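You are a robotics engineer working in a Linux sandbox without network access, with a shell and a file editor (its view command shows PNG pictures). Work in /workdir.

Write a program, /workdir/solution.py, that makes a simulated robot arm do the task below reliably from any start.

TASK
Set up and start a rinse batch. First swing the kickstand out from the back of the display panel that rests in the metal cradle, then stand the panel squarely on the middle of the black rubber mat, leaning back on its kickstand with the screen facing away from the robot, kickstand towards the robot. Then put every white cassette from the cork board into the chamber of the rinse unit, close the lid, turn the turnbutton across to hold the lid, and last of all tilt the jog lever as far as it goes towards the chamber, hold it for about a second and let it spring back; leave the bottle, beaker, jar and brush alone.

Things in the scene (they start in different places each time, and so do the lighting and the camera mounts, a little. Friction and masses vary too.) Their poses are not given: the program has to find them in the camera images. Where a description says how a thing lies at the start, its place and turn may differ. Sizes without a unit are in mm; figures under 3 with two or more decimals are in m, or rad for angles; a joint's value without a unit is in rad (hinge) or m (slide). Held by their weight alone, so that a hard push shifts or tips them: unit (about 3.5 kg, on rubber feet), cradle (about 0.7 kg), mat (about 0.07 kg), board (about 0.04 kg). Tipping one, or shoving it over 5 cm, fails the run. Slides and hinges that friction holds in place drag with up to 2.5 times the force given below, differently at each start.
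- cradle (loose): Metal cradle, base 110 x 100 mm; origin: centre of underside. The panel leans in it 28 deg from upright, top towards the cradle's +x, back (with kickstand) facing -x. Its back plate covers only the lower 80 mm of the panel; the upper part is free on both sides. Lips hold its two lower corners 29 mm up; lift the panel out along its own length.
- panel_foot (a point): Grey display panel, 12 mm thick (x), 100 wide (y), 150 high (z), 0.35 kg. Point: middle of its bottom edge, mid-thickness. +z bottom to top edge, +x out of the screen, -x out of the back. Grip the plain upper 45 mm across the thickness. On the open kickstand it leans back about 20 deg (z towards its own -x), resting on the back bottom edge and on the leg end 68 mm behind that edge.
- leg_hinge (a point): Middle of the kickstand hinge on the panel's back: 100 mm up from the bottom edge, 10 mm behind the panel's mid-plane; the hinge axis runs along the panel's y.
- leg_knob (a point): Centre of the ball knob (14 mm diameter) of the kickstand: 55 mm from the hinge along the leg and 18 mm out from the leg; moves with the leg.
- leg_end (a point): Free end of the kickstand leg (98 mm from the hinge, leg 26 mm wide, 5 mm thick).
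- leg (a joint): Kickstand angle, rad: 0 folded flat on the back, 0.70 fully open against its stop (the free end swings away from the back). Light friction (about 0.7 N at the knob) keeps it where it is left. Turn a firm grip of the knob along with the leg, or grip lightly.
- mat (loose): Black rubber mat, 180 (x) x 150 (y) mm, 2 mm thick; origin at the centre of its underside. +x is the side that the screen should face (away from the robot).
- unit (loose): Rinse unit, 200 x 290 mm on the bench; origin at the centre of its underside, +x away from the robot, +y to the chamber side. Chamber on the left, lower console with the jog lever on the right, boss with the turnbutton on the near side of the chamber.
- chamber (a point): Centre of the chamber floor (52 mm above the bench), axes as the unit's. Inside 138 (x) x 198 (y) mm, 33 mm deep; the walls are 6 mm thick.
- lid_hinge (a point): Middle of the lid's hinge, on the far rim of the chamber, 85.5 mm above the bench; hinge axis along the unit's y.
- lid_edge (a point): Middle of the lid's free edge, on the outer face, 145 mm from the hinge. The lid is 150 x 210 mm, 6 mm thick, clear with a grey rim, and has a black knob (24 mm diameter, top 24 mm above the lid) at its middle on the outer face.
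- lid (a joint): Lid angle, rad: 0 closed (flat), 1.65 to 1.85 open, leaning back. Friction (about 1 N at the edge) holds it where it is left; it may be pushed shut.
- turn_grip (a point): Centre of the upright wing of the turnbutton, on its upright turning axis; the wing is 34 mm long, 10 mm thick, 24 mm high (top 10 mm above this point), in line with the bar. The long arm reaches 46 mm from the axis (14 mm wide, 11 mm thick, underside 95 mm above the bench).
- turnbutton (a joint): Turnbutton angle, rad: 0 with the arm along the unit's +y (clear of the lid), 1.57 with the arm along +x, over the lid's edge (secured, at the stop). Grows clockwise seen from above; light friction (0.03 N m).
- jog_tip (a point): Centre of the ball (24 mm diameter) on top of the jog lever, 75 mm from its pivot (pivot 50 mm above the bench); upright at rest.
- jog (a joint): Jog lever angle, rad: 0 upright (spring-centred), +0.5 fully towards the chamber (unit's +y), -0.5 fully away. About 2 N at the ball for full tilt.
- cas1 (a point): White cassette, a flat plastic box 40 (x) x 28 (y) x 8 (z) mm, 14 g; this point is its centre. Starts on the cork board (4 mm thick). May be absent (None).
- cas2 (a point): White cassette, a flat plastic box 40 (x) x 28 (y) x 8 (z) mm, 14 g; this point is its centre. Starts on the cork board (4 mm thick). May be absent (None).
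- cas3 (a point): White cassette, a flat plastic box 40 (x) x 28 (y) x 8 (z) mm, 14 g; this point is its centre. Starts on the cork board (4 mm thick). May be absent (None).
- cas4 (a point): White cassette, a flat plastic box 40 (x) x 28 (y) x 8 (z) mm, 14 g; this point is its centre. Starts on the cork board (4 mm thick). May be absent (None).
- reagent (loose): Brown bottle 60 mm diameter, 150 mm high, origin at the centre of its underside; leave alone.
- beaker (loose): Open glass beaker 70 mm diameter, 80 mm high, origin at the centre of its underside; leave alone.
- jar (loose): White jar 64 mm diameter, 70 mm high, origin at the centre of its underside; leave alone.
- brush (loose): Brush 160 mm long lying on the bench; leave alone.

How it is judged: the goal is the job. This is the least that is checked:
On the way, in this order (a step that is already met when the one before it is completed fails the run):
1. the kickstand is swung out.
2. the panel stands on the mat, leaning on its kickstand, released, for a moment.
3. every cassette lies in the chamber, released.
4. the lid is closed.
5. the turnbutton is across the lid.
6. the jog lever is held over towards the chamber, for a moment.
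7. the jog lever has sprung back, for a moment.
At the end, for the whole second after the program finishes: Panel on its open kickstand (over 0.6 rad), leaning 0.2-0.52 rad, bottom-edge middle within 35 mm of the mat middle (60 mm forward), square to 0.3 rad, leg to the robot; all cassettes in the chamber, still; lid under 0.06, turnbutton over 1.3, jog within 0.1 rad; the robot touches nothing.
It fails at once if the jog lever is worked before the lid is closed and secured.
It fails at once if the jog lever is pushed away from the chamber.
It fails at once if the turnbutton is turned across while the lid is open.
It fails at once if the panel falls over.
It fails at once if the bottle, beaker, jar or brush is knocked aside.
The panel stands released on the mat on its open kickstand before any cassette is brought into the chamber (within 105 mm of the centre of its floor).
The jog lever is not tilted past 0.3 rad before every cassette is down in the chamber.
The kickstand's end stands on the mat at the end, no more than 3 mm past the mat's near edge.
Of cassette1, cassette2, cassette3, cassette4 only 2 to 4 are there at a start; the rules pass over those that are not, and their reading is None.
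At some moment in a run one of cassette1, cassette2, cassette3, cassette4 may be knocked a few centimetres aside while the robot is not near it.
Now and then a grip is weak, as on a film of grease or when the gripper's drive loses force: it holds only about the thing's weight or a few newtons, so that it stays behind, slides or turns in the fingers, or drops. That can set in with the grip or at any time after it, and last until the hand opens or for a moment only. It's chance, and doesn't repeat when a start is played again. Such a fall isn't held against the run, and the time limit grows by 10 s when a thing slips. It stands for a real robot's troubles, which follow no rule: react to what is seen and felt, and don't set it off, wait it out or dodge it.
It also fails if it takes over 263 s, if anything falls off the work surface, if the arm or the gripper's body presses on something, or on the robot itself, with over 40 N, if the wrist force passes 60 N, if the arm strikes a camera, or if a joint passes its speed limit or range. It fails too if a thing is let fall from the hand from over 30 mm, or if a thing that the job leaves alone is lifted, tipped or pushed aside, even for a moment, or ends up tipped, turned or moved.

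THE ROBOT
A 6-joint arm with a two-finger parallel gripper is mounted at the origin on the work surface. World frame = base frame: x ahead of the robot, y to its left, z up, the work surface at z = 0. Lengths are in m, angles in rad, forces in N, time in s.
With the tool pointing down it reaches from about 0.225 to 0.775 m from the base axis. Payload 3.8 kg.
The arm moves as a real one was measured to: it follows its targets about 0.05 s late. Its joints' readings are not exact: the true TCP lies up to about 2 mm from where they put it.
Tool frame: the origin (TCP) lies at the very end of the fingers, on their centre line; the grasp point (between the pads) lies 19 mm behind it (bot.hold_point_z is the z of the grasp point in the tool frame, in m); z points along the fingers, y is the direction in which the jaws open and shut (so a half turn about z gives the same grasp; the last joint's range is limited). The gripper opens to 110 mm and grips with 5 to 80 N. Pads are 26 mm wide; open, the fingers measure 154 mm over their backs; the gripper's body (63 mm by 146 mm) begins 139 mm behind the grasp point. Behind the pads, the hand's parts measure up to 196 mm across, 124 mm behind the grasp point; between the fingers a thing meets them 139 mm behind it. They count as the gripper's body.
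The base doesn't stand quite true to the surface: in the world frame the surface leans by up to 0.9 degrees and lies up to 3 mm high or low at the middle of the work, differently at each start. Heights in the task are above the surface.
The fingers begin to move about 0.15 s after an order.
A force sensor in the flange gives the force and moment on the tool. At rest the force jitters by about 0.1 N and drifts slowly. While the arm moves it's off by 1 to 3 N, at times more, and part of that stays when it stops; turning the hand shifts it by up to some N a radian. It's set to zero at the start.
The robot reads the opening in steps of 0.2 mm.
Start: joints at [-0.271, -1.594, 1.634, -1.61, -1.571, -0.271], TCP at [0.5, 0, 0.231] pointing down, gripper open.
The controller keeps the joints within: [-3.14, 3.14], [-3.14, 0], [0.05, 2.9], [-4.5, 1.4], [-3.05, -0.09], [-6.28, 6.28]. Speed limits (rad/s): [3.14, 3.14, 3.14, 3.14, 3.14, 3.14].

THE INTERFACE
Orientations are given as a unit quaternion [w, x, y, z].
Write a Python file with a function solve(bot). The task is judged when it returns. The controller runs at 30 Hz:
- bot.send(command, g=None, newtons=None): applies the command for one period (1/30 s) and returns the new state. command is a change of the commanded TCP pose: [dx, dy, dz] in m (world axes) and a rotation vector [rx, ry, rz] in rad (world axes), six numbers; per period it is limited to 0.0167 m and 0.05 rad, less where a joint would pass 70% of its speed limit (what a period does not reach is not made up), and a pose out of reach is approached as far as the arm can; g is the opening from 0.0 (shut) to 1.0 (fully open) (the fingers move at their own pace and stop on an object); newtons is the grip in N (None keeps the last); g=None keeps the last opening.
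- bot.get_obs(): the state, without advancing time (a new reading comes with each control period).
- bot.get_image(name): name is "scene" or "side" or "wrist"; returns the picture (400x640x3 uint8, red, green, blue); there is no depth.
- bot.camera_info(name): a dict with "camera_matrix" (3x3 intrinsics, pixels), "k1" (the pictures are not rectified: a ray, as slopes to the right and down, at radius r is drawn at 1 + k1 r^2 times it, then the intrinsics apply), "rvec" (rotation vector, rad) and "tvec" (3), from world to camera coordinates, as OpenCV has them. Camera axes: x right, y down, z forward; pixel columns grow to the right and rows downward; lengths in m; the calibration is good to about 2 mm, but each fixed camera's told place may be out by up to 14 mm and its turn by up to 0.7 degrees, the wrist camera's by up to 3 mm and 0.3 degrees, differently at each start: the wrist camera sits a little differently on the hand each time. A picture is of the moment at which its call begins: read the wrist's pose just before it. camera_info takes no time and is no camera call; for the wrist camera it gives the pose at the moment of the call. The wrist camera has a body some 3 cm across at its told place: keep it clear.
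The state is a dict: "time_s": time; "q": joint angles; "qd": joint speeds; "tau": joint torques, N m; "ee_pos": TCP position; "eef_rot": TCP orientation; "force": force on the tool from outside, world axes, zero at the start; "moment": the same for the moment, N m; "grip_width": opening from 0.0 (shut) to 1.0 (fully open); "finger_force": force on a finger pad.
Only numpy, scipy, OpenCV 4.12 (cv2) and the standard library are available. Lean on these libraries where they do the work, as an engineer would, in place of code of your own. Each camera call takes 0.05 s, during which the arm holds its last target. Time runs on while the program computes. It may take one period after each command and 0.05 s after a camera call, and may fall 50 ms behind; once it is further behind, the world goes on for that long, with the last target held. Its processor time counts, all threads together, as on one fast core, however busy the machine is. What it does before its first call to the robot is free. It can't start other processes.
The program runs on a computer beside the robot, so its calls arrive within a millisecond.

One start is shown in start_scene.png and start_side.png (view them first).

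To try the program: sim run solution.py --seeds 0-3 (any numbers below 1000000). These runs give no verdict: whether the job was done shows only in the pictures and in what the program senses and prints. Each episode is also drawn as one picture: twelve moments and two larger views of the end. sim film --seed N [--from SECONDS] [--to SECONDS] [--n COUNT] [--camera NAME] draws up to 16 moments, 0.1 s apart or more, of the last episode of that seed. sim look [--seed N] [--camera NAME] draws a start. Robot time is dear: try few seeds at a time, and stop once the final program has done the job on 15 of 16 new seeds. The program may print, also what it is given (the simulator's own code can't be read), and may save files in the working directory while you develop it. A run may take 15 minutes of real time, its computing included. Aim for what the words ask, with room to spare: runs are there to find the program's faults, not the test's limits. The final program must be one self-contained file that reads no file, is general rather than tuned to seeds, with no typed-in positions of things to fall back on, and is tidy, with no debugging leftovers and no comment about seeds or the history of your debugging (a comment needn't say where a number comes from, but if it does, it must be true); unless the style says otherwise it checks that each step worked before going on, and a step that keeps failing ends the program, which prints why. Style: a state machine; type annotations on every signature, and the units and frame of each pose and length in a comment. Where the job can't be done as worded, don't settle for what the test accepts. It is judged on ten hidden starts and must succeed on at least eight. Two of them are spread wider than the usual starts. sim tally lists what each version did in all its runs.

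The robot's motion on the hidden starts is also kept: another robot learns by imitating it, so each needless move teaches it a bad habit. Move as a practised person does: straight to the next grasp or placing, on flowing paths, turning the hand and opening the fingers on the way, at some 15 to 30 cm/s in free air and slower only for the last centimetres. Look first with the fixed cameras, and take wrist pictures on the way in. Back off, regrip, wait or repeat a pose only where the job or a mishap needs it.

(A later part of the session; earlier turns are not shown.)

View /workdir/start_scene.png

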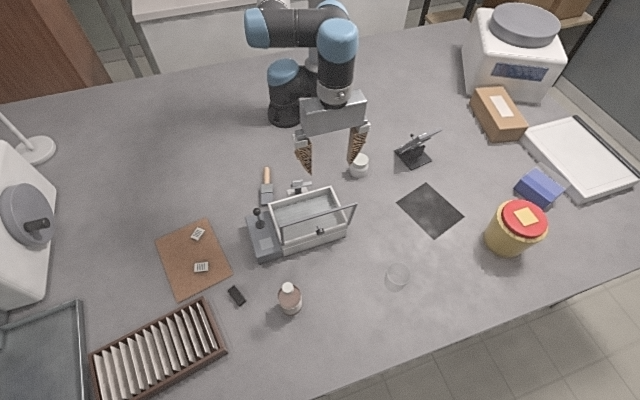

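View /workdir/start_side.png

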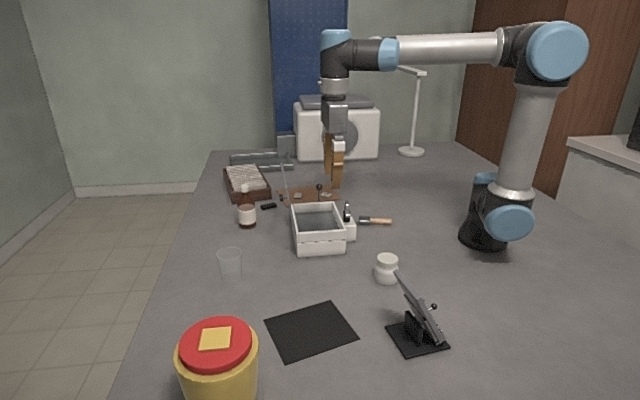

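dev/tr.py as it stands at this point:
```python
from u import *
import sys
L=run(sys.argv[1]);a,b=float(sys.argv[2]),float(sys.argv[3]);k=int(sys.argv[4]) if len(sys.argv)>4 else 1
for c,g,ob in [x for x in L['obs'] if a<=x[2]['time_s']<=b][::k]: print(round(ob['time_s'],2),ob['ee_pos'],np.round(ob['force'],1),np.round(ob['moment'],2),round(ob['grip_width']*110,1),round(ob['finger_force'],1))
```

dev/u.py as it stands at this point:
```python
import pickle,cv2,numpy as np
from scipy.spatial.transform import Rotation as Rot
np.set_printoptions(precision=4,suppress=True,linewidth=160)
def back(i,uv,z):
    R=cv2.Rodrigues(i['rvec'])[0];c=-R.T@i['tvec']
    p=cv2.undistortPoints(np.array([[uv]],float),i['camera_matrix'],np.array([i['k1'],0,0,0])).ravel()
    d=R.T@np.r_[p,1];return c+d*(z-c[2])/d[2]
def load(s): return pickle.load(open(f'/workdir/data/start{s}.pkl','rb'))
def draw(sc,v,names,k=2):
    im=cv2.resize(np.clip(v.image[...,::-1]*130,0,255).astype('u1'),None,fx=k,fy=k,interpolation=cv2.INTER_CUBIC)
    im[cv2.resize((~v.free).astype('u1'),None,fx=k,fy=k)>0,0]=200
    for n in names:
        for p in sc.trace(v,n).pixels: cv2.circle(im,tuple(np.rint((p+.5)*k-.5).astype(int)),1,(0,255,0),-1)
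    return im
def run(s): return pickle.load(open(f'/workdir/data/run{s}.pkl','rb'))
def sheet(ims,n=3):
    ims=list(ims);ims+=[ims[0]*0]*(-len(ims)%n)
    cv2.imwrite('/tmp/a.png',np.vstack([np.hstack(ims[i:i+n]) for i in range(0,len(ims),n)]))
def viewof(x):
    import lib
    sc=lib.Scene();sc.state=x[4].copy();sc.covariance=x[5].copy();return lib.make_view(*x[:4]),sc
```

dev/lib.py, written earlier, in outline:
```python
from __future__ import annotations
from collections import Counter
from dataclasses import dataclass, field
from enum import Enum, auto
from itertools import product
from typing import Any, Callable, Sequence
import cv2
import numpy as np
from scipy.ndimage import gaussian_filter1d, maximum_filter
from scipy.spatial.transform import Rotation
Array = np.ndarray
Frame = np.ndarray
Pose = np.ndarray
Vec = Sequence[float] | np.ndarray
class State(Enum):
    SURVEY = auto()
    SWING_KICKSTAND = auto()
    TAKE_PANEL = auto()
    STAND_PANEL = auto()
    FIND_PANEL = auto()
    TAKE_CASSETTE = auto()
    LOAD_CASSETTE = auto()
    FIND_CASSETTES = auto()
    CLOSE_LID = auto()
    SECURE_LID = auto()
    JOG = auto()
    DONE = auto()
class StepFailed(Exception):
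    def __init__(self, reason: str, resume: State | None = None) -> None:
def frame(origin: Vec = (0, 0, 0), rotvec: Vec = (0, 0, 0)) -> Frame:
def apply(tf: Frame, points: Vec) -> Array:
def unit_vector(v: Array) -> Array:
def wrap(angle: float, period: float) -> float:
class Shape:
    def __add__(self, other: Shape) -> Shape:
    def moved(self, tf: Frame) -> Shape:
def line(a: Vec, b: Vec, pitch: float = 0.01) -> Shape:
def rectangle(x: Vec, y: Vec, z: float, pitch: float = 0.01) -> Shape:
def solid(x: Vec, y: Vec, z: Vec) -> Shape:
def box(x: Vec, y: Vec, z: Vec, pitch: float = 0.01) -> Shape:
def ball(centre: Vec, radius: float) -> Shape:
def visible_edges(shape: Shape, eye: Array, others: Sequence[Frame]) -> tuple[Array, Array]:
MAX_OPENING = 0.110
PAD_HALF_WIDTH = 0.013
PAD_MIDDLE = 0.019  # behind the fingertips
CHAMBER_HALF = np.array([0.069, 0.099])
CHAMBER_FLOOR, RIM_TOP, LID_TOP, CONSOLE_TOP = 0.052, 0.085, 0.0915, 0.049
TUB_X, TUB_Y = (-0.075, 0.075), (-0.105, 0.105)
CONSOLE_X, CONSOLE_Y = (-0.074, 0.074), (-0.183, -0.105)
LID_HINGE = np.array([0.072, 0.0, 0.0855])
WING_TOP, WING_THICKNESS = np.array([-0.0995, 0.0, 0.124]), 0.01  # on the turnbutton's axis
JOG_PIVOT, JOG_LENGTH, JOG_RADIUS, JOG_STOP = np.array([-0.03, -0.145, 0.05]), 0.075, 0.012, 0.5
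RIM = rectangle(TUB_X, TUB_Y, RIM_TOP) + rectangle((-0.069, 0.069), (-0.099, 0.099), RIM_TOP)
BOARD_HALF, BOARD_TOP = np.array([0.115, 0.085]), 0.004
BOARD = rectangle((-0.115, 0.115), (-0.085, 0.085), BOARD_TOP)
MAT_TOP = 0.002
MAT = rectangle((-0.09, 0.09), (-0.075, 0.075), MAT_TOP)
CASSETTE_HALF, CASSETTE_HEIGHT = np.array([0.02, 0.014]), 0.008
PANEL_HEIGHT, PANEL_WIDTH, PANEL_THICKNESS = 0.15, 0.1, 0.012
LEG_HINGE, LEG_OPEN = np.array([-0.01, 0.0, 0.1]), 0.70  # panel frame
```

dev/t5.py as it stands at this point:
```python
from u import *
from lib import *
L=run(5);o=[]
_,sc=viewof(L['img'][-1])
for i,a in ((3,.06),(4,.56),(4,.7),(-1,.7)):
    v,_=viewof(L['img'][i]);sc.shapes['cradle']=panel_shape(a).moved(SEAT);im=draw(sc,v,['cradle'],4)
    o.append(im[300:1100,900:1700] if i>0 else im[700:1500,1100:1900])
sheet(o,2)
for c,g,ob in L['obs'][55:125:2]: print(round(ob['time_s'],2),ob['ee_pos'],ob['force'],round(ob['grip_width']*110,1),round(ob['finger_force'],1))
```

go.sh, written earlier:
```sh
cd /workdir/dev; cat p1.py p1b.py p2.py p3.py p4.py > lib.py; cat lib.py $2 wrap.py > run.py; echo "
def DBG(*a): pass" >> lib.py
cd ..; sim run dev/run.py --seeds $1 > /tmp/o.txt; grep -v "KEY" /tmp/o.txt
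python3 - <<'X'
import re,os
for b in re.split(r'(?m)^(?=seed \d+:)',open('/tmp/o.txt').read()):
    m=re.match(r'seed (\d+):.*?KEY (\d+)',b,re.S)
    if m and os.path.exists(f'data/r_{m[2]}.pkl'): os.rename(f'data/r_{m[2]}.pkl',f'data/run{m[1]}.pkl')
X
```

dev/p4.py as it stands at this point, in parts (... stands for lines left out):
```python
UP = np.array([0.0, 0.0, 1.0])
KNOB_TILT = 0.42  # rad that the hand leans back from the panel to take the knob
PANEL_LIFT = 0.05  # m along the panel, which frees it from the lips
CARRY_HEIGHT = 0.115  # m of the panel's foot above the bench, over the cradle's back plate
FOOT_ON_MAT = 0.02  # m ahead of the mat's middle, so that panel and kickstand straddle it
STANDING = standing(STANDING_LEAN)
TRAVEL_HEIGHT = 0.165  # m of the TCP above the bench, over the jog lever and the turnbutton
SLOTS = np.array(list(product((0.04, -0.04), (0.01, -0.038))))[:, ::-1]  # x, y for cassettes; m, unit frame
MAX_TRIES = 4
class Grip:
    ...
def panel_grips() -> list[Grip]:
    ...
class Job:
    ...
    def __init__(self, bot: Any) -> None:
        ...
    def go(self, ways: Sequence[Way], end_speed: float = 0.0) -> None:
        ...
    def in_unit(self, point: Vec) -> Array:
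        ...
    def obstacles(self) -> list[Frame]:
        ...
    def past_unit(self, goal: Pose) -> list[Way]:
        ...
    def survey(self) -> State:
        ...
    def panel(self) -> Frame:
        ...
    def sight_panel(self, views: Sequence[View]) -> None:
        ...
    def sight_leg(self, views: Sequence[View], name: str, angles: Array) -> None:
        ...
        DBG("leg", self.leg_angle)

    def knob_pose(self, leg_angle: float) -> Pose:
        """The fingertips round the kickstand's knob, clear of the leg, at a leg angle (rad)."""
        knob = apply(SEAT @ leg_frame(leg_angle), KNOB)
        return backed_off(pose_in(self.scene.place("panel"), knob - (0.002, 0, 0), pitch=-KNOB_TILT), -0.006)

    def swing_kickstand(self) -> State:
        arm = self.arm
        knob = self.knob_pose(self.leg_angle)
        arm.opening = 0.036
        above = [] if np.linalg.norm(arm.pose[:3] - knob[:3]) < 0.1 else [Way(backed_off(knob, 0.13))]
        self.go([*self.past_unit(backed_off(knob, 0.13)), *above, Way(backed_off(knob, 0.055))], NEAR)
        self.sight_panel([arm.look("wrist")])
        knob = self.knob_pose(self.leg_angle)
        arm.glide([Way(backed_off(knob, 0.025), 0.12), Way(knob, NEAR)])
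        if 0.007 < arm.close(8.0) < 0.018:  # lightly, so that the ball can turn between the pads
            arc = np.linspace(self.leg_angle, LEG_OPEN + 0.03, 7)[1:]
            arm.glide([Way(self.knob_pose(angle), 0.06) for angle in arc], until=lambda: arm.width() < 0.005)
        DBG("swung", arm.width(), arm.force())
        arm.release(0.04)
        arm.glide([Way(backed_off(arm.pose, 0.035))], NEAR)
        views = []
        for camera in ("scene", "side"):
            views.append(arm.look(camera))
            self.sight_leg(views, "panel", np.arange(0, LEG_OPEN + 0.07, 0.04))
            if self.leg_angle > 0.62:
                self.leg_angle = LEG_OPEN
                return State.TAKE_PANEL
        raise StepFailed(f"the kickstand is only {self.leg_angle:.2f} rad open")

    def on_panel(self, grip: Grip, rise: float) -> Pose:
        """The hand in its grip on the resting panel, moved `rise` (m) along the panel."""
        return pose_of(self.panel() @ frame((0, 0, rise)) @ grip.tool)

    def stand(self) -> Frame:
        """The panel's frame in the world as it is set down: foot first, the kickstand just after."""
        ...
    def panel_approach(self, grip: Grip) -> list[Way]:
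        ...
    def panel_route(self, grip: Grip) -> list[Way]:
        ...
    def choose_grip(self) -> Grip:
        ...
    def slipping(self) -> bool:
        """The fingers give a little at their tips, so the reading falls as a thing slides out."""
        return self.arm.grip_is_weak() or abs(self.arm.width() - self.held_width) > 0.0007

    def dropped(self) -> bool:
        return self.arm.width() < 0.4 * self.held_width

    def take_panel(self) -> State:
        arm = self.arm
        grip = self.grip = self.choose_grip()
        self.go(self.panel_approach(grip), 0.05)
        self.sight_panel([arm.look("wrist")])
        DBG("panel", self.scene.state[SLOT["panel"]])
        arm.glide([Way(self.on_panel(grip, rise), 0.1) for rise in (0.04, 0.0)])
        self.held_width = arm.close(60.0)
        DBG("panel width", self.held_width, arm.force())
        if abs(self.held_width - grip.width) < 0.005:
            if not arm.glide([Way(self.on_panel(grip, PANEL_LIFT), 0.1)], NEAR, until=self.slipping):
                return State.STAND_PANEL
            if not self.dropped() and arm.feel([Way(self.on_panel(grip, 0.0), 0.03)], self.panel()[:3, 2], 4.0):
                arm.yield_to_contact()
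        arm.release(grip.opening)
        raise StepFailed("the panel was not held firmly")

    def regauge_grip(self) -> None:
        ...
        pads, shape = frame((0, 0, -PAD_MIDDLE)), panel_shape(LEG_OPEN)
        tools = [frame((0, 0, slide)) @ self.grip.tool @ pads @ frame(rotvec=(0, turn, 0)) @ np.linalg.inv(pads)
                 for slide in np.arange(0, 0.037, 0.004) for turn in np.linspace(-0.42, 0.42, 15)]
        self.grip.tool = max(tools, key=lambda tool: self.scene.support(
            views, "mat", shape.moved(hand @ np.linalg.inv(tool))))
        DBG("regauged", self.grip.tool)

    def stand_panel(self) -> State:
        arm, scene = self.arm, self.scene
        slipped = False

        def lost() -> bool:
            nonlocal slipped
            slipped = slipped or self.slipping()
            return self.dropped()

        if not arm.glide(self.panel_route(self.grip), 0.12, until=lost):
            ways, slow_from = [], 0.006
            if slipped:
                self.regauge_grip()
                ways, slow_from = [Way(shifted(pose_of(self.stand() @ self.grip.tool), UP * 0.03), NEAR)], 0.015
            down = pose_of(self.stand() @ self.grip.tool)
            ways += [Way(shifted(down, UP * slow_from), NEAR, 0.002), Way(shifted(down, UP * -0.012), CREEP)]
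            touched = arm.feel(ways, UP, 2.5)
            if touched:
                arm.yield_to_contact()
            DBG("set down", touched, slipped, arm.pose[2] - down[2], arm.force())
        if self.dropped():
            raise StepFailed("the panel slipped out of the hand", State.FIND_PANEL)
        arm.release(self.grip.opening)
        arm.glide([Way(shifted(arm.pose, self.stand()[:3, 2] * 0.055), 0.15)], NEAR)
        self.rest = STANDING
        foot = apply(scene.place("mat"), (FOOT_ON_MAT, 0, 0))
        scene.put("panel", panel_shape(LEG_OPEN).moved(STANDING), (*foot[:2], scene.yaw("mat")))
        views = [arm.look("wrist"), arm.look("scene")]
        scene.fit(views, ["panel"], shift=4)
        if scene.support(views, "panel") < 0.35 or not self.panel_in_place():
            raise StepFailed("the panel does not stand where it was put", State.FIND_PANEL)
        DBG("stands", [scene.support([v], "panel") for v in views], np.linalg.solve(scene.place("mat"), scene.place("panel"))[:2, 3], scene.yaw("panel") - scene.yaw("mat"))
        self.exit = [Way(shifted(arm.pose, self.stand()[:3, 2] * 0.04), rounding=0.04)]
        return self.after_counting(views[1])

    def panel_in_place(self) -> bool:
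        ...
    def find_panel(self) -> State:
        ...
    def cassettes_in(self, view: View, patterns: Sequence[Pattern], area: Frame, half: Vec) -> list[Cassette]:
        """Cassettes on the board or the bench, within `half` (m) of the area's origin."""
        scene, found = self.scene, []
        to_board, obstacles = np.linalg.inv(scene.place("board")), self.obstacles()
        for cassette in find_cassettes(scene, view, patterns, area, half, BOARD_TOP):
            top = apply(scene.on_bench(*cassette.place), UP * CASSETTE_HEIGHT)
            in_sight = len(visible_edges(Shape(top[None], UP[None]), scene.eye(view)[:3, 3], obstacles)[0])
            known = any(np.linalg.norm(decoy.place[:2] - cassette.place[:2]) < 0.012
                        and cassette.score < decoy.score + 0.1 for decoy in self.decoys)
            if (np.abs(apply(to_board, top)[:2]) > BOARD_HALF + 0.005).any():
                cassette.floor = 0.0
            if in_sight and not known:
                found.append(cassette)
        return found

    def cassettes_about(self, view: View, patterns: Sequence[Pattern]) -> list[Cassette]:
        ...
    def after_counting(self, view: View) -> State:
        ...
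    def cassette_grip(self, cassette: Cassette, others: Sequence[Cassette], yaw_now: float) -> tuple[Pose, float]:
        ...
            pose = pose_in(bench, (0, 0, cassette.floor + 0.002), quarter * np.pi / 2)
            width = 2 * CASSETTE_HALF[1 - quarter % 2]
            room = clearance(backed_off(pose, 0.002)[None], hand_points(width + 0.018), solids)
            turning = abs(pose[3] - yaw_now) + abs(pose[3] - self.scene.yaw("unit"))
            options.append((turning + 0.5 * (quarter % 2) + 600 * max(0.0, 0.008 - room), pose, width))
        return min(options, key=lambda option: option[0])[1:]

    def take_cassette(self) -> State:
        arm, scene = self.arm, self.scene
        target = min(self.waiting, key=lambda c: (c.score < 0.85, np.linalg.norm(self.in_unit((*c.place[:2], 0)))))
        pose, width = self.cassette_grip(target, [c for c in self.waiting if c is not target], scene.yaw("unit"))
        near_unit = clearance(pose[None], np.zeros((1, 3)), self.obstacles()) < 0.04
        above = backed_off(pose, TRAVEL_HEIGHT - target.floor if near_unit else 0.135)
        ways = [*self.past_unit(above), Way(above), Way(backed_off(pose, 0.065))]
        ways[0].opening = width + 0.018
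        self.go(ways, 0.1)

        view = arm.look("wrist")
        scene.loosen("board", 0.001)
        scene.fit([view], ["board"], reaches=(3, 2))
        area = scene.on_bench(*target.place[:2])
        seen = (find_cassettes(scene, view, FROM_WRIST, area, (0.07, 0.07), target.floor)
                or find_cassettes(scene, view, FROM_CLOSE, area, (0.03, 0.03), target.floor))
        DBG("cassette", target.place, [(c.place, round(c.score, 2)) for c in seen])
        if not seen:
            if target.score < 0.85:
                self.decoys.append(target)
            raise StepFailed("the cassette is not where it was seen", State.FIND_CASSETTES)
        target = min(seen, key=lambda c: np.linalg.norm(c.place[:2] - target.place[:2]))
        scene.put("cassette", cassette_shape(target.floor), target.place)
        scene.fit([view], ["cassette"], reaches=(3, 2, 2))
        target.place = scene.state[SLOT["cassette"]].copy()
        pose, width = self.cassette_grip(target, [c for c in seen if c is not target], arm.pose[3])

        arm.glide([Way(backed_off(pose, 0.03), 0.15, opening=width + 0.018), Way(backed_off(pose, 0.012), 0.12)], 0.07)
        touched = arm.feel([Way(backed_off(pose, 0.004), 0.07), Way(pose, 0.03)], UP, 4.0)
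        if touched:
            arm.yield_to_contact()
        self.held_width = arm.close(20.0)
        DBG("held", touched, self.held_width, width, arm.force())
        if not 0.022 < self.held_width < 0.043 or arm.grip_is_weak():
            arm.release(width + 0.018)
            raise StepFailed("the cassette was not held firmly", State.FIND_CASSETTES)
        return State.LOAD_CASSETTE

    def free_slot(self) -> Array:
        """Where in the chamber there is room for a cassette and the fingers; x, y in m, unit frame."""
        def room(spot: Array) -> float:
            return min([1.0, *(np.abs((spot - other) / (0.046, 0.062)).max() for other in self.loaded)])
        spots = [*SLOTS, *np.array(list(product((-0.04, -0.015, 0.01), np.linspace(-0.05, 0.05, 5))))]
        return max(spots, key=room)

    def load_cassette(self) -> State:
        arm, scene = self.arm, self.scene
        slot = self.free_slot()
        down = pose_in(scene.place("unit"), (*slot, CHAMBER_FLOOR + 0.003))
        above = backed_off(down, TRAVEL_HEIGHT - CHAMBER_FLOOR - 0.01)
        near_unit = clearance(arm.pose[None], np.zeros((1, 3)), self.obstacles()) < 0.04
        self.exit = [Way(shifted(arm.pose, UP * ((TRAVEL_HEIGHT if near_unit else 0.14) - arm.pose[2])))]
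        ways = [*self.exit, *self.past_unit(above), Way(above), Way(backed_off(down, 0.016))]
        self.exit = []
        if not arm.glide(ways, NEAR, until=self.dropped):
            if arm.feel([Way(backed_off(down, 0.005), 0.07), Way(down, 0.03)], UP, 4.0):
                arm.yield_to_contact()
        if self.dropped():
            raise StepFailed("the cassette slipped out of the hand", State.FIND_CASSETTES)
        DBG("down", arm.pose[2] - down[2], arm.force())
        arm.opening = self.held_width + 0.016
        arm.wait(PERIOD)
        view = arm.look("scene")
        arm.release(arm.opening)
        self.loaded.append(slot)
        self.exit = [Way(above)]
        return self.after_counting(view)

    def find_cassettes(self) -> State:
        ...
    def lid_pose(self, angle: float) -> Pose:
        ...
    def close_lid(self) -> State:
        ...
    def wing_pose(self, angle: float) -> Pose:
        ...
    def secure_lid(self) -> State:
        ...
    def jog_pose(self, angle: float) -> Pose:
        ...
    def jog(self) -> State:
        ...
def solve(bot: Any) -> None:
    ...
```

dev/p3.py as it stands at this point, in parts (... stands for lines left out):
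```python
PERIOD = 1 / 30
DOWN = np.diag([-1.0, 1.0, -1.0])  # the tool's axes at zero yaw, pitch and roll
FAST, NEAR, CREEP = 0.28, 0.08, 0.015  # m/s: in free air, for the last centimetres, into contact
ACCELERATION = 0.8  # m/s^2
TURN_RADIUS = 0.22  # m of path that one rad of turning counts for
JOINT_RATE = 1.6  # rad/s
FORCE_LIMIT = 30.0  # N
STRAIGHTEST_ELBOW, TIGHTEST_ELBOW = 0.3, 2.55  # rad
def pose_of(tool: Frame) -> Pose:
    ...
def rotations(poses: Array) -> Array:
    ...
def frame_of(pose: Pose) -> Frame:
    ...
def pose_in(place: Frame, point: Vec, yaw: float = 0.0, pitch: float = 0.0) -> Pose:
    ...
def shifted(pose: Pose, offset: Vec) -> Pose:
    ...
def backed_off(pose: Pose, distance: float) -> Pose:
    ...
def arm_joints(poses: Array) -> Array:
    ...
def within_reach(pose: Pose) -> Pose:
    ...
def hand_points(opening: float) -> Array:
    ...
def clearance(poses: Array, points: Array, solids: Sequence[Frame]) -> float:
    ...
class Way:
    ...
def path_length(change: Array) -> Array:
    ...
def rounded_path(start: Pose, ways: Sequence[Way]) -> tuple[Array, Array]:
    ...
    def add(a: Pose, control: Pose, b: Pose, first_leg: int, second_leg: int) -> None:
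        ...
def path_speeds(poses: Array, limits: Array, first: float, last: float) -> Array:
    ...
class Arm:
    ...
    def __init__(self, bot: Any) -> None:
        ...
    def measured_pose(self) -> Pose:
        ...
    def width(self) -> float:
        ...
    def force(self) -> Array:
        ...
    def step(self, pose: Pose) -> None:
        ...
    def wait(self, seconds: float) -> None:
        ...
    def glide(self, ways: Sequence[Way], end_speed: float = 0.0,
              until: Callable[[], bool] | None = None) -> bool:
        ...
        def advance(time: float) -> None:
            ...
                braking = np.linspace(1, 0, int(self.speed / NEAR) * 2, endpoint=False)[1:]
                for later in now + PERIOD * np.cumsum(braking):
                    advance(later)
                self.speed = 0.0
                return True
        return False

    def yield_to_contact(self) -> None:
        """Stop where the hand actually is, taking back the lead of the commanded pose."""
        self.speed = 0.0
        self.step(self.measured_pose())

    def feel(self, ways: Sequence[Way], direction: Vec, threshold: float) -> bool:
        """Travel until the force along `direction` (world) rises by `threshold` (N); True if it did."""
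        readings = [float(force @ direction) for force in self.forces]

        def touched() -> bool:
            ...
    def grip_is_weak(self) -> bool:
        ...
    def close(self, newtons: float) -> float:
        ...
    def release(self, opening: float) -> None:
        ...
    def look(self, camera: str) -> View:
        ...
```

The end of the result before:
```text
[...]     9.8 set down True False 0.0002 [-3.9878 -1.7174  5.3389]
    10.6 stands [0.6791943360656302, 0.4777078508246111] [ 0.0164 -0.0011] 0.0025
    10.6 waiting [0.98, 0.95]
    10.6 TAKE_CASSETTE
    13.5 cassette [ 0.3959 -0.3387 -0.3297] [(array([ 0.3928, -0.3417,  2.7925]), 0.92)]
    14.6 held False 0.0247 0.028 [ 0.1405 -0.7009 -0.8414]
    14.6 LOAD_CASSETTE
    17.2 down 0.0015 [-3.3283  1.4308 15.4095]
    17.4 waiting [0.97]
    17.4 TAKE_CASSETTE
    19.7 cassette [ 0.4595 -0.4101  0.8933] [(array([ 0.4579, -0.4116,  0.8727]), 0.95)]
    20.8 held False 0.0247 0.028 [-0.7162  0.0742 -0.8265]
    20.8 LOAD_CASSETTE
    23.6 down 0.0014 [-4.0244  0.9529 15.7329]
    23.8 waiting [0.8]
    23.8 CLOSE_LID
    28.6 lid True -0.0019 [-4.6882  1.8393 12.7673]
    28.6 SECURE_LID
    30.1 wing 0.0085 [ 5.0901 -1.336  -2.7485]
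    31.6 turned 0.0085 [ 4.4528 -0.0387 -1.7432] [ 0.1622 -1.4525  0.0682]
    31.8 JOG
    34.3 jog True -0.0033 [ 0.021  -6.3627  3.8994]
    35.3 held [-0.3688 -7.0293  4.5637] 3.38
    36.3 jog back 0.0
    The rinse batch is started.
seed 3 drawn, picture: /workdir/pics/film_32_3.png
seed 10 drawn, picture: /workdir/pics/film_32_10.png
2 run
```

```bash
cd /workdir/dev; python3 tr.py 10 7.2 9.5 4;echo; python3 tr.py 3 2.6 3.8 2; cat > t5.py <<'E'
from u import *
from lib import *
import sys
o=[];A=np.arange(0,.8,.04)
for s in map(int,sys.argv[1:]):
  L=run(s);_,sc=viewof(L['img'][4]);sc.shapes['panel']=panel_shape(.7).moved(SEAT)
  for i in (3,4,5):
    v,_=viewof(L['img'][i]);
    if i>3 and v.camera=='wrist': sc=viewof(L['img'][i+1])[1];sc.shapes['panel']=panel_shape(.7).moved(SEAT)
    p=(sc.trace(v,'panel').pixels.mean(0)*4).astype(int);im=cv2.copyMakeBorder(draw(sc,v,['panel'],4),300,300,300,300,0);o.append(im[p[1]:p[1]+600,p[0]:p[0]+600])
    print(s,v.camera,np.round([sc.support([v],'panel',LEG.moved(SEAT@leg_frame(a))) for a in A],2))
sheet(o,3)
E
python3 t5.py 10 3
```

View /tmp/a.png

View /workdir/pics/film_32_10.png

```text
7.21 [0.7003 0.22   0.1459] [-0.2 -1.1 -3.7] [ 0.23 -0.94 -0.01] 97.2 60.0
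7.34 [0.7052 0.2209 0.1561] [ 2.7  0.2 -3.4] [ 0.32 -1.6   0.03] 97.2 60.0
7.47 [0.6974 0.2189 0.1676] [ 0.7  0.1 -4.1] [ 0.22 -0.84 -0.02] 97.2 60.0
7.61 [0.6864 0.2162 0.1859] [-0.1 -0.4 -2.8] [ 0.01 -0.43  0.02] 97.2 60.0
7.74 [0.6716 0.2159 0.2013] [ 0.9 -2.1 -2.3] [-0.16 -0.11 -0.02] 97.2 60.0
7.88 [0.6508 0.2206 0.21  ] [-0.5 -1.6 -2.1] [-0.19  0.24 -0.  ] 97.2 60.0
8.01 [0.6268 0.2292 0.2121] [-0.3 -1.4 -3.6] [-0.14  0.52 -0.02] 97.2 60.0
8.14 [0.6024 0.2389 0.2122] [ 0.1  0.5 -3.8] [-0.17  0.74 -0.02] 97.2 60.0
8.28 [0.578  0.2485 0.2125] [-0.2 -0.9 -3.4] [-0.18  0.95 -0.02] 97.2 60.0
8.41 [0.5537 0.258  0.2129] [-0.4 -0.3 -3.3] [-0.21  1.16 -0.02] 97.2 60.0
8.54 [0.5293 0.2675 0.2132] [ 0.  -0.8 -4.2] [-0.22  1.34 -0.01] 97.2 60.0
8.68 [0.505  0.2771 0.2136] [ 0.3 -0.6 -4.2] [-0.24  1.55 -0.01] 96.1 56.7
8.81 [0.4807 0.2866 0.2138] [ 0.3 -1.  -4.2] [-0.2   1.71 -0.03] 96.1 56.5
8.94 [0.4582 0.2957 0.2068] [-2.   0.3 -2.5] [-0.03  2.12  0.08] 96.1 56.5
9.07 [0.4462 0.3005 0.1843] [-1.4  0.4 -3. ] [-0.03  2.28  0.1 ] 96.1 56.5
9.21 [0.4446 0.3007 0.1573] [-0.1 -0.5 -5.8] [-0.22  2.23 -0.  ] 96.1 56.5

2.62 [0.6548 0.1301 0.0733] [ 0.1 -0.2 -0.5] [0.   1.1  0.01] 26.9 0.0
2.69 [0.6548 0.1302 0.0733] [ 0.1 -0.6 -1. ] [-0.04  1.01 -0.01] 10.4 7.5
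2.76 [0.6548 0.1302 0.0733] [-0.4 -0.2 -1. ] [0.07 1.05 0.04] 10.4 8.0
2.83 [0.6543 0.1301 0.0737] [ 1.2 -0.  -1.6] [0.1  0.8  0.06] 10.4 8.0
2.89 [0.6527 0.1302 0.0756] [ 1.6 -0.6 -1.6] [0.08 0.72 0.05] 10.4 8.0
2.96 [0.6503 0.1301 0.0787] [ 1.9 -0.4 -2.1] [0.01 0.83 0.01] 10.4 8.0
3.02 [0.6481 0.1302 0.082 ] [ 1.5 -0.9 -2.1] [-0.05  0.89 -0.02] 10.4 8.0
3.09 [0.6461 0.1302 0.0854] [ 0.5 -0.7 -2.5] [-0.05  0.94 -0.01] 10.4 8.0
3.16 [0.6443 0.1302 0.089 ] [ 0.8 -0.7 -2.5] [-0.05  0.96 -0.01] 10.4 8.0
3.23 [0.6428 0.1302 0.0926] [ 1.3 -1.4 -2.1] [-0.04  0.96 -0.01] 10.4 8.0
3.29 [0.6416 0.1303 0.0964] [ 0.7 -0.8 -2.6] [-0.03  0.99 -0.01] 10.4 8.0
3.36 [0.6406 0.1303 0.1002] [ 1.1 -1.1 -2.8] [-0.03  0.99 -0.01] 10.4 8.0
3.42 [0.6398 0.1303 0.104 ] [ 0.4 -0.4 -2.5] [-0.03  1.01 -0.  ] 10.4 8.0
3.49 [0.6393 0.1303 0.1078] [ 2.2 -0.8 -2.6] [-0.01  0.92 -0.  ] 10.4 8.0
3.56 [0.6391 0.1303 0.11  ] [ 1.1 -0.1 -3.7] [0.02 1.16 0.01] 10.4 8.0
3.62 [0.6389 0.1304 0.1101] [ 0.2 -0.2 -4.6] [0.02 1.4  0.02] 10.4 8.0
3.69 [0.6389 0.1303 0.11  ] [-1.1  0.1 -2.6] [0.01 1.39 0.01] 12.0 0.8
3.76 [0.639  0.1303 0.1104] [-0.1  0.2 -1.5] [0.01 1.08 0.  ] 29.1 0.0
10 wrist [0.53 0.63 0.62 0.41 0.31 0.34 0.36 0.3  0.29 0.27 0.22 0.19 0.18 0.2  0.19 0.21 0.18 0.18 0.19 0.21]
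10 scene [0.59 0.5  0.54 0.44 0.48 0.35 0.4  0.35 0.35 0.36 0.38 0.45 0.37 0.38 0.45 0.49 0.54 0.54 0.52 0.54]
10 side [0.44 0.44 0.32 0.26 0.27 0.32 0.35 0.31 0.29 0.39 0.41 0.4  0.45 0.4  0.38 0.38 0.51 0.54 0.59 0.6 ]
3 wrist [0.68 0.69 0.61 0.49 0.48 0.45 0.38 0.33 0.37 0.36 0.34 0.29 0.25 0.21 0.2  0.19 0.2  0.2  0.19 0.17]
3 scene [0.5  0.5  0.35 0.35 0.33 0.3  0.27 0.23 0.25 0.29 0.23 0.23 0.3  0.36 0.48 0.54 0.6  0.54 0.5  0.46]
3 wrist [0.04 0.01 0.04 0.04 0.09 0.23 0.06 0.   0.   0.   0.   0.   0.   0.   0.   0.   0.   0.   0.   0.  ]
```

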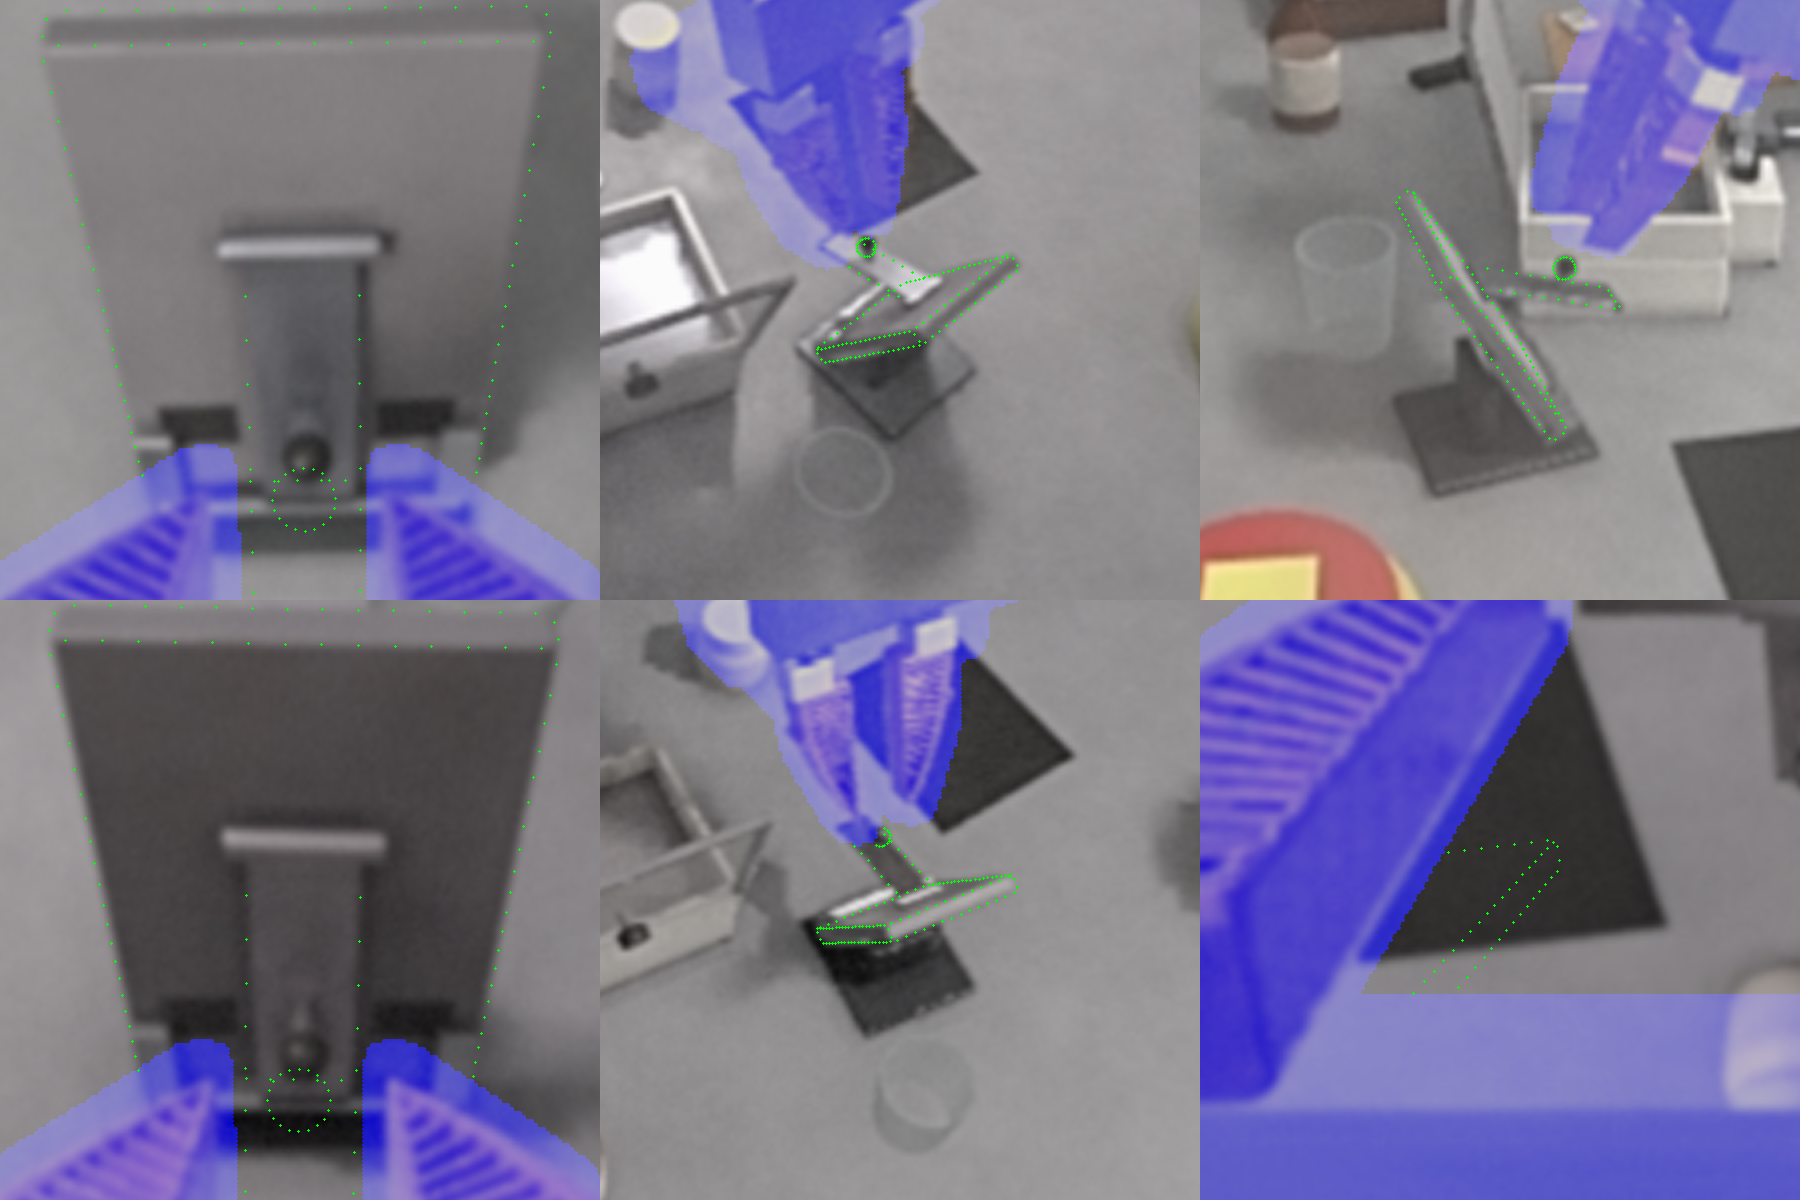

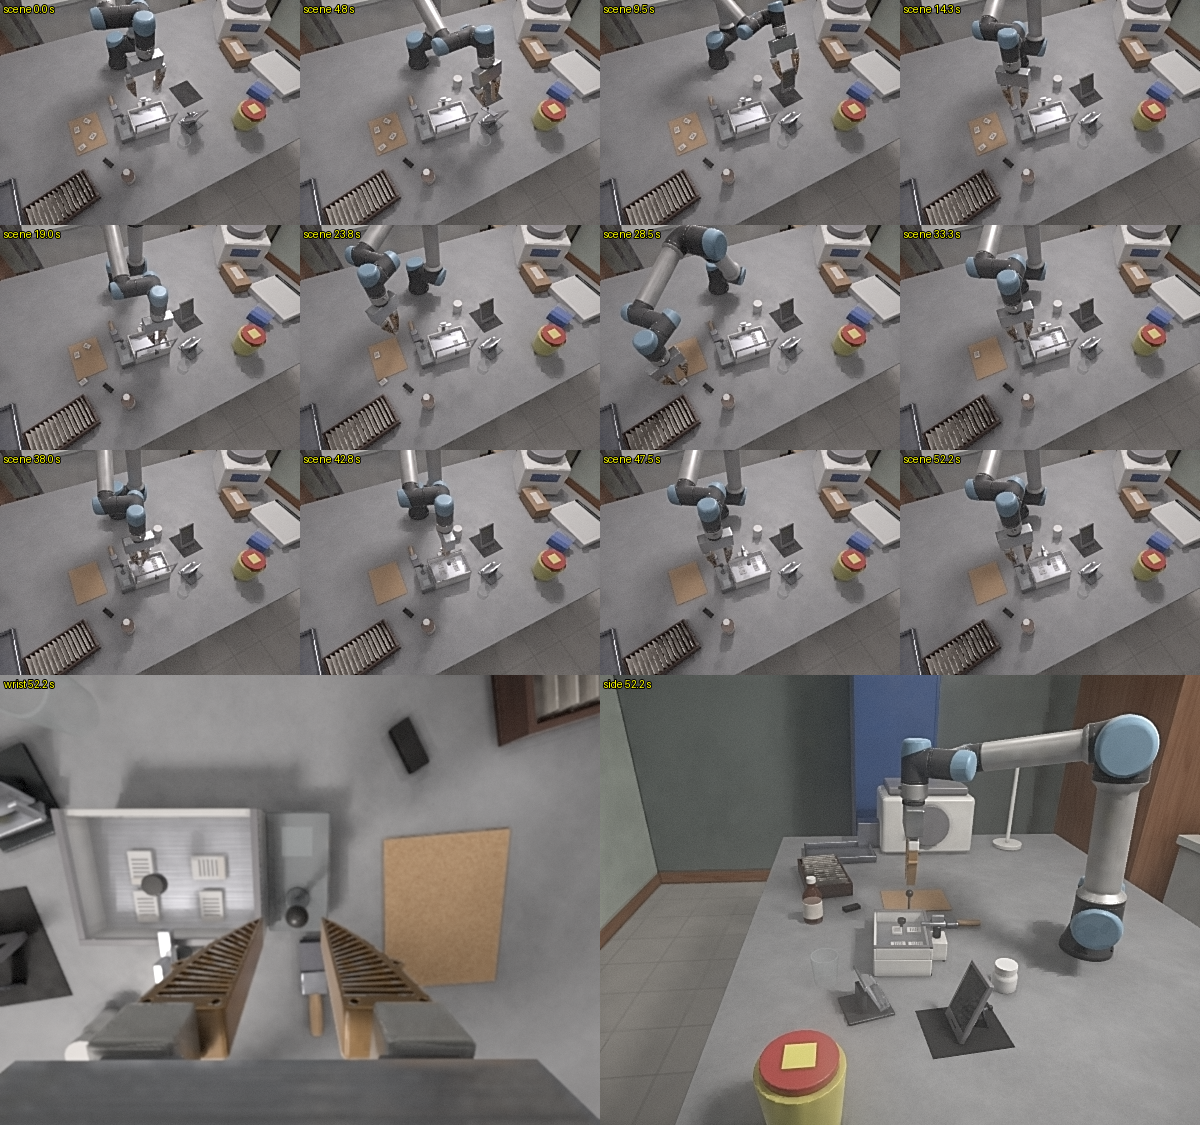

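```bash
cd /workdir/dev; python3 - <<'E'
s=open('p4.py').read()
a=s.index("        if 0.007 < arm.close(8.0)");b=s.index("    def on_panel")
s=s[:a]+'''        self.held_width = arm.close(8.0)  # lightly, so that the ball can turn between the pads
        arc = [Way(self.knob_pose(angle), 0.06) for angle in np.linspace(self.leg_angle, LEG_OPEN + 0.03, 7)[1:]]
        followed = 0.007 < self.held_width < 0.018 and not arm.glide(arc, until=self.slipping)
        DBG("swung", followed, arm.width(), arm.force())
        arm.release(0.04)
        if not followed:
            arm.glide([Way(backed_off(arm.pose, 0.06))])
            self.sight_leg([arm.look(camera) for camera in CAMERAS], "panel", np.arange(0, LEG_OPEN + 0.01, 0.035))
            raise StepFailed(f"the knob was not held; the kickstand is {self.leg_angle:.2f} rad open")
        self.leg_angle = LEG_OPEN
        self.exit = [Way(backed_off(arm.pose, 0.04), 0.2, 0.025)]
        return State.TAKE_PANEL

'''+s[b:]
s=s.replace('''        arm.glide([Way(backed_off(pose, 0.03), 0.15, opening=width + 0.018), Way(backed_off(pose, 0.012), 0.12)], 0.07)
        touched = arm.feel([Way(backed_off(pose, 0.004), 0.07), Way(pose, 0.03)], UP, 4.0)
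        if touched:
            arm.yield_to_contact()
''','''        arm.glide([Way(backed_off(pose, 0.03), 0.15, opening=width + 0.018), Way(backed_off(pose, 0.012), 0.12)], 0.07)
        touched = arm.feel([Way(backed_off(pose, 0.002), 0.07, 0.001), Way(backed_off(pose, -0.008), 0.02)], UP, 2.5)
        if touched:
            arm.yield_to_contact(UP * 0.0007)
''').replace('DBG("held", touched, self.held_width','DBG("held", touched, arm.pose[2] - pose[2], self.held_width')
s=s.replace("(*slot, CHAMBER_FLOOR + 0.003)","(*slot, CHAMBER_FLOOR + 0.002)")
open('p4.py','w').write(s)
s=open('p3.py').read()
s=s.replace('''    def yield_to_contact(self) -> None:
        """Stop where the hand actually is, taking back the lead of the commanded pose."""
        self.speed = 0.0
        self.step(self.measured_pose())''','''    def yield_to_contact(self, relief: Vec = (0, 0, 0)) -> None:
        """Take back the commanded pose's lead: stop where the hand is, plus `relief` (m, world)."""
        self.speed = 0.0
        self.step(shifted(self.measured_pose(), relief))''')
open('p3.py','w').write(s)
E
cat > inj1.py <<'E'

_step=Arm.step;_st={'state':None,'n':0,'left':0,'plan':[('knob',),('cas',-0.235),('cas',-0.165),('cas',-0.06)]}
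for _n in ('swing_kickstand','take_panel','stand_panel','take_cassette','load_cassette','find_cassettes','close_lid'):
    def _w(f,n):
        def g(s): _st['state']=n;_st['job']=s;_st['n']=0;return f(s)
        return g
    setattr(Job,_n,_w(getattr(Job,_n),_n))
def _inj(s,pose):
    j=_st.get('job');p=_st['plan'][0] if _st['plan'] else ('',)
    if s.opening==0: _st['n']+=1
    if (p[0]=='knob' and _st['state']=='swing_kickstand' and _st['n']==20) or (p[0]=='cas' and _st['state']=='load_cassette' and j.in_unit(s.pose[:3])[1]>p[1]-.07 and s.pose[2]>.1) or (p[0]=='panel' and _st['state']=='stand_panel' and _st['n']==p[1]):
        _st['plan'].pop(0);_st['left']=5;DBG('INJECT',p)
    o=s.opening
    if _st['left']>0: _st['left']-=1;s.opening=min(.11,j.held_width+.012)
    _step(s,pose);s.opening=o
Arm.step=_inj
E
cd ..; sh dev/go.sh 0 inj1.py 2>&1 | cut -c1-260
```

```text
seed 0: ran (53.34 s, 0.47 s of it while the program computed)
  peaks (forces smoothed over 0.04 s; joint_speed as a share of its limit): {'wrist_N': 9.54, 'joint_speed': 0.46}
  printed:
    0.0 SURVEY
    0.5 leg 0.0
    0.5 total 4 [0.97, 0.97, 0.95, 0.95] [ 0.5619  0.034  -0.1195  0.4065 -0.3145  0.1728  0.5219  0.4967 -0.0553  0.5171  0.3547  0.381 ]
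    0.5 SWING_KICKSTAND
    3.6 INJECT ('knob',)
    3.7 swung False 0.012 [-2.0115  0.405  -1.4726]
    4.5 leg 0.35
    SWING_KICKSTAND: the knob was not held; the kickstand is 0.35 rad open
    4.5 SWING_KICKSTAND
    6.1 swung True 0.0104 [-0.9587  0.7127 -3.7543]
    6.3 TAKE_PANEL
    6.3 grip 0.012 0.26 0.495
    8.5 panel [0.5162 0.3527 0.364 ]
    9.5 panel width 0.0098 [ 0.7224 -5.7791  3.3646]
    10.0 STAND_PANEL
    12.5 set down True False 0.0019 [-0.8812 -9.4462  8.9475]
    13.3 stands [0.6077961294535479, 0.5674448909934076] [0.0191 0.0008] -0.005
    13.3 waiting [0.98, 0.97, 0.97, 0.96]
    13.3 TAKE_CASSETTE
    16.7 cassette [ 0.4429 -0.2602  0.8704] [(array([ 0.4444, -0.2618,  0.8727]), 0.93), (array([ 0.4609, -0.3293,  0.3491]), 0.92)]
    17.9 held True -0.0024 0.0375 0.04 [ 1.8377 -1.4293 -0.2909]
    17.9 LOAD_CASSETTE
    18.4 INJECT ('cas', -0.235)
    18.8 INJECT ('cas', -0.165)
    19.1 down 0.1027 [ 2.3077  0.3185 -0.3528]
    19.4 waiting [0.97, 0.96, 0.96]
    19.4 TAKE_CASSETTE
    22.3 cassette [ 0.4594 -0.3278  0.3444] [(array([ 0.4609, -0.3308,  0.3491]), 0.94)]
    23.6 held True -0.0025 0.0256 0.028 [-2.1608  0.8334  0.5236]
    23.6 LOAD_CASSETTE
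    25.1 INJECT ('cas', -0.06)
    LOAD_CASSETTE: the cassette slipped out of the hand
    25.7 FIND_CASSETTES
    26.4 inside [0.81]
    26.5 found [(array([ 0.3827, -0.3576,  1.7453]), 0.004, 0.92), (array([ 0.3437, -0.2781,  0.8727]), 0.004, 0.89), (array([ 0.4502, -0.1561,  2.9671]), 0.0, 0.83)] [array([0.01, 0.04]), array([-0.0419, -0.0676])]
    26.5 TAKE_CASSETTE
    28.4 cassette [ 0.3437 -0.2781  0.8727] [(array([ 0.3407, -0.2812,  0.8727]), 0.94)]
    29.6 held True -0.0019 0.0375 0.04 [ 3.0042 -1.3733 -0.1212]
    29.6 LOAD_CASSETTE
    32.5 down 0.0 [ 0.0966  0.5441 -0.6754]
    32.7 waiting [0.95]
    32.7 TAKE_CASSETTE
    35.2 cassette [ 0.3819 -0.359   1.9115] [(array([ 0.3834, -0.3621,  1.7453]), 0.95)]
    36.5 held True -0.0024 0.0375 0.04 [-0.8645  0.4877  0.7275]
    36.5 LOAD_CASSETTE
    39.3 down 0.0 [ 0.3779 -0.0664 -0.4455]
    39.4 waiting []
    39.4 CLOSE_LID
    44.1 lid True -0.0009 [-7.1183 -3.2108  8.1946]
    44.1 SECURE_LID
    45.7 wing 0.0087 [-0.4351 -4.8075 -2.7472]
    47.2 turned 0.0087 [ 4.6896  0.0234 -0.6832] [-0.0557 -1.4629  0.052 ]
    47.4 JOG
    49.8 jog True -0.0033 [-0.8782 -5.3248  4.9563]
    50.8 held [-1.2787 -6.6029  5.8992] 2.876
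    51.9 jog back 0.0
    The rinse batch is started.
seed 0 drawn, picture: /workdir/pics/film_33_0.png
1 run
```

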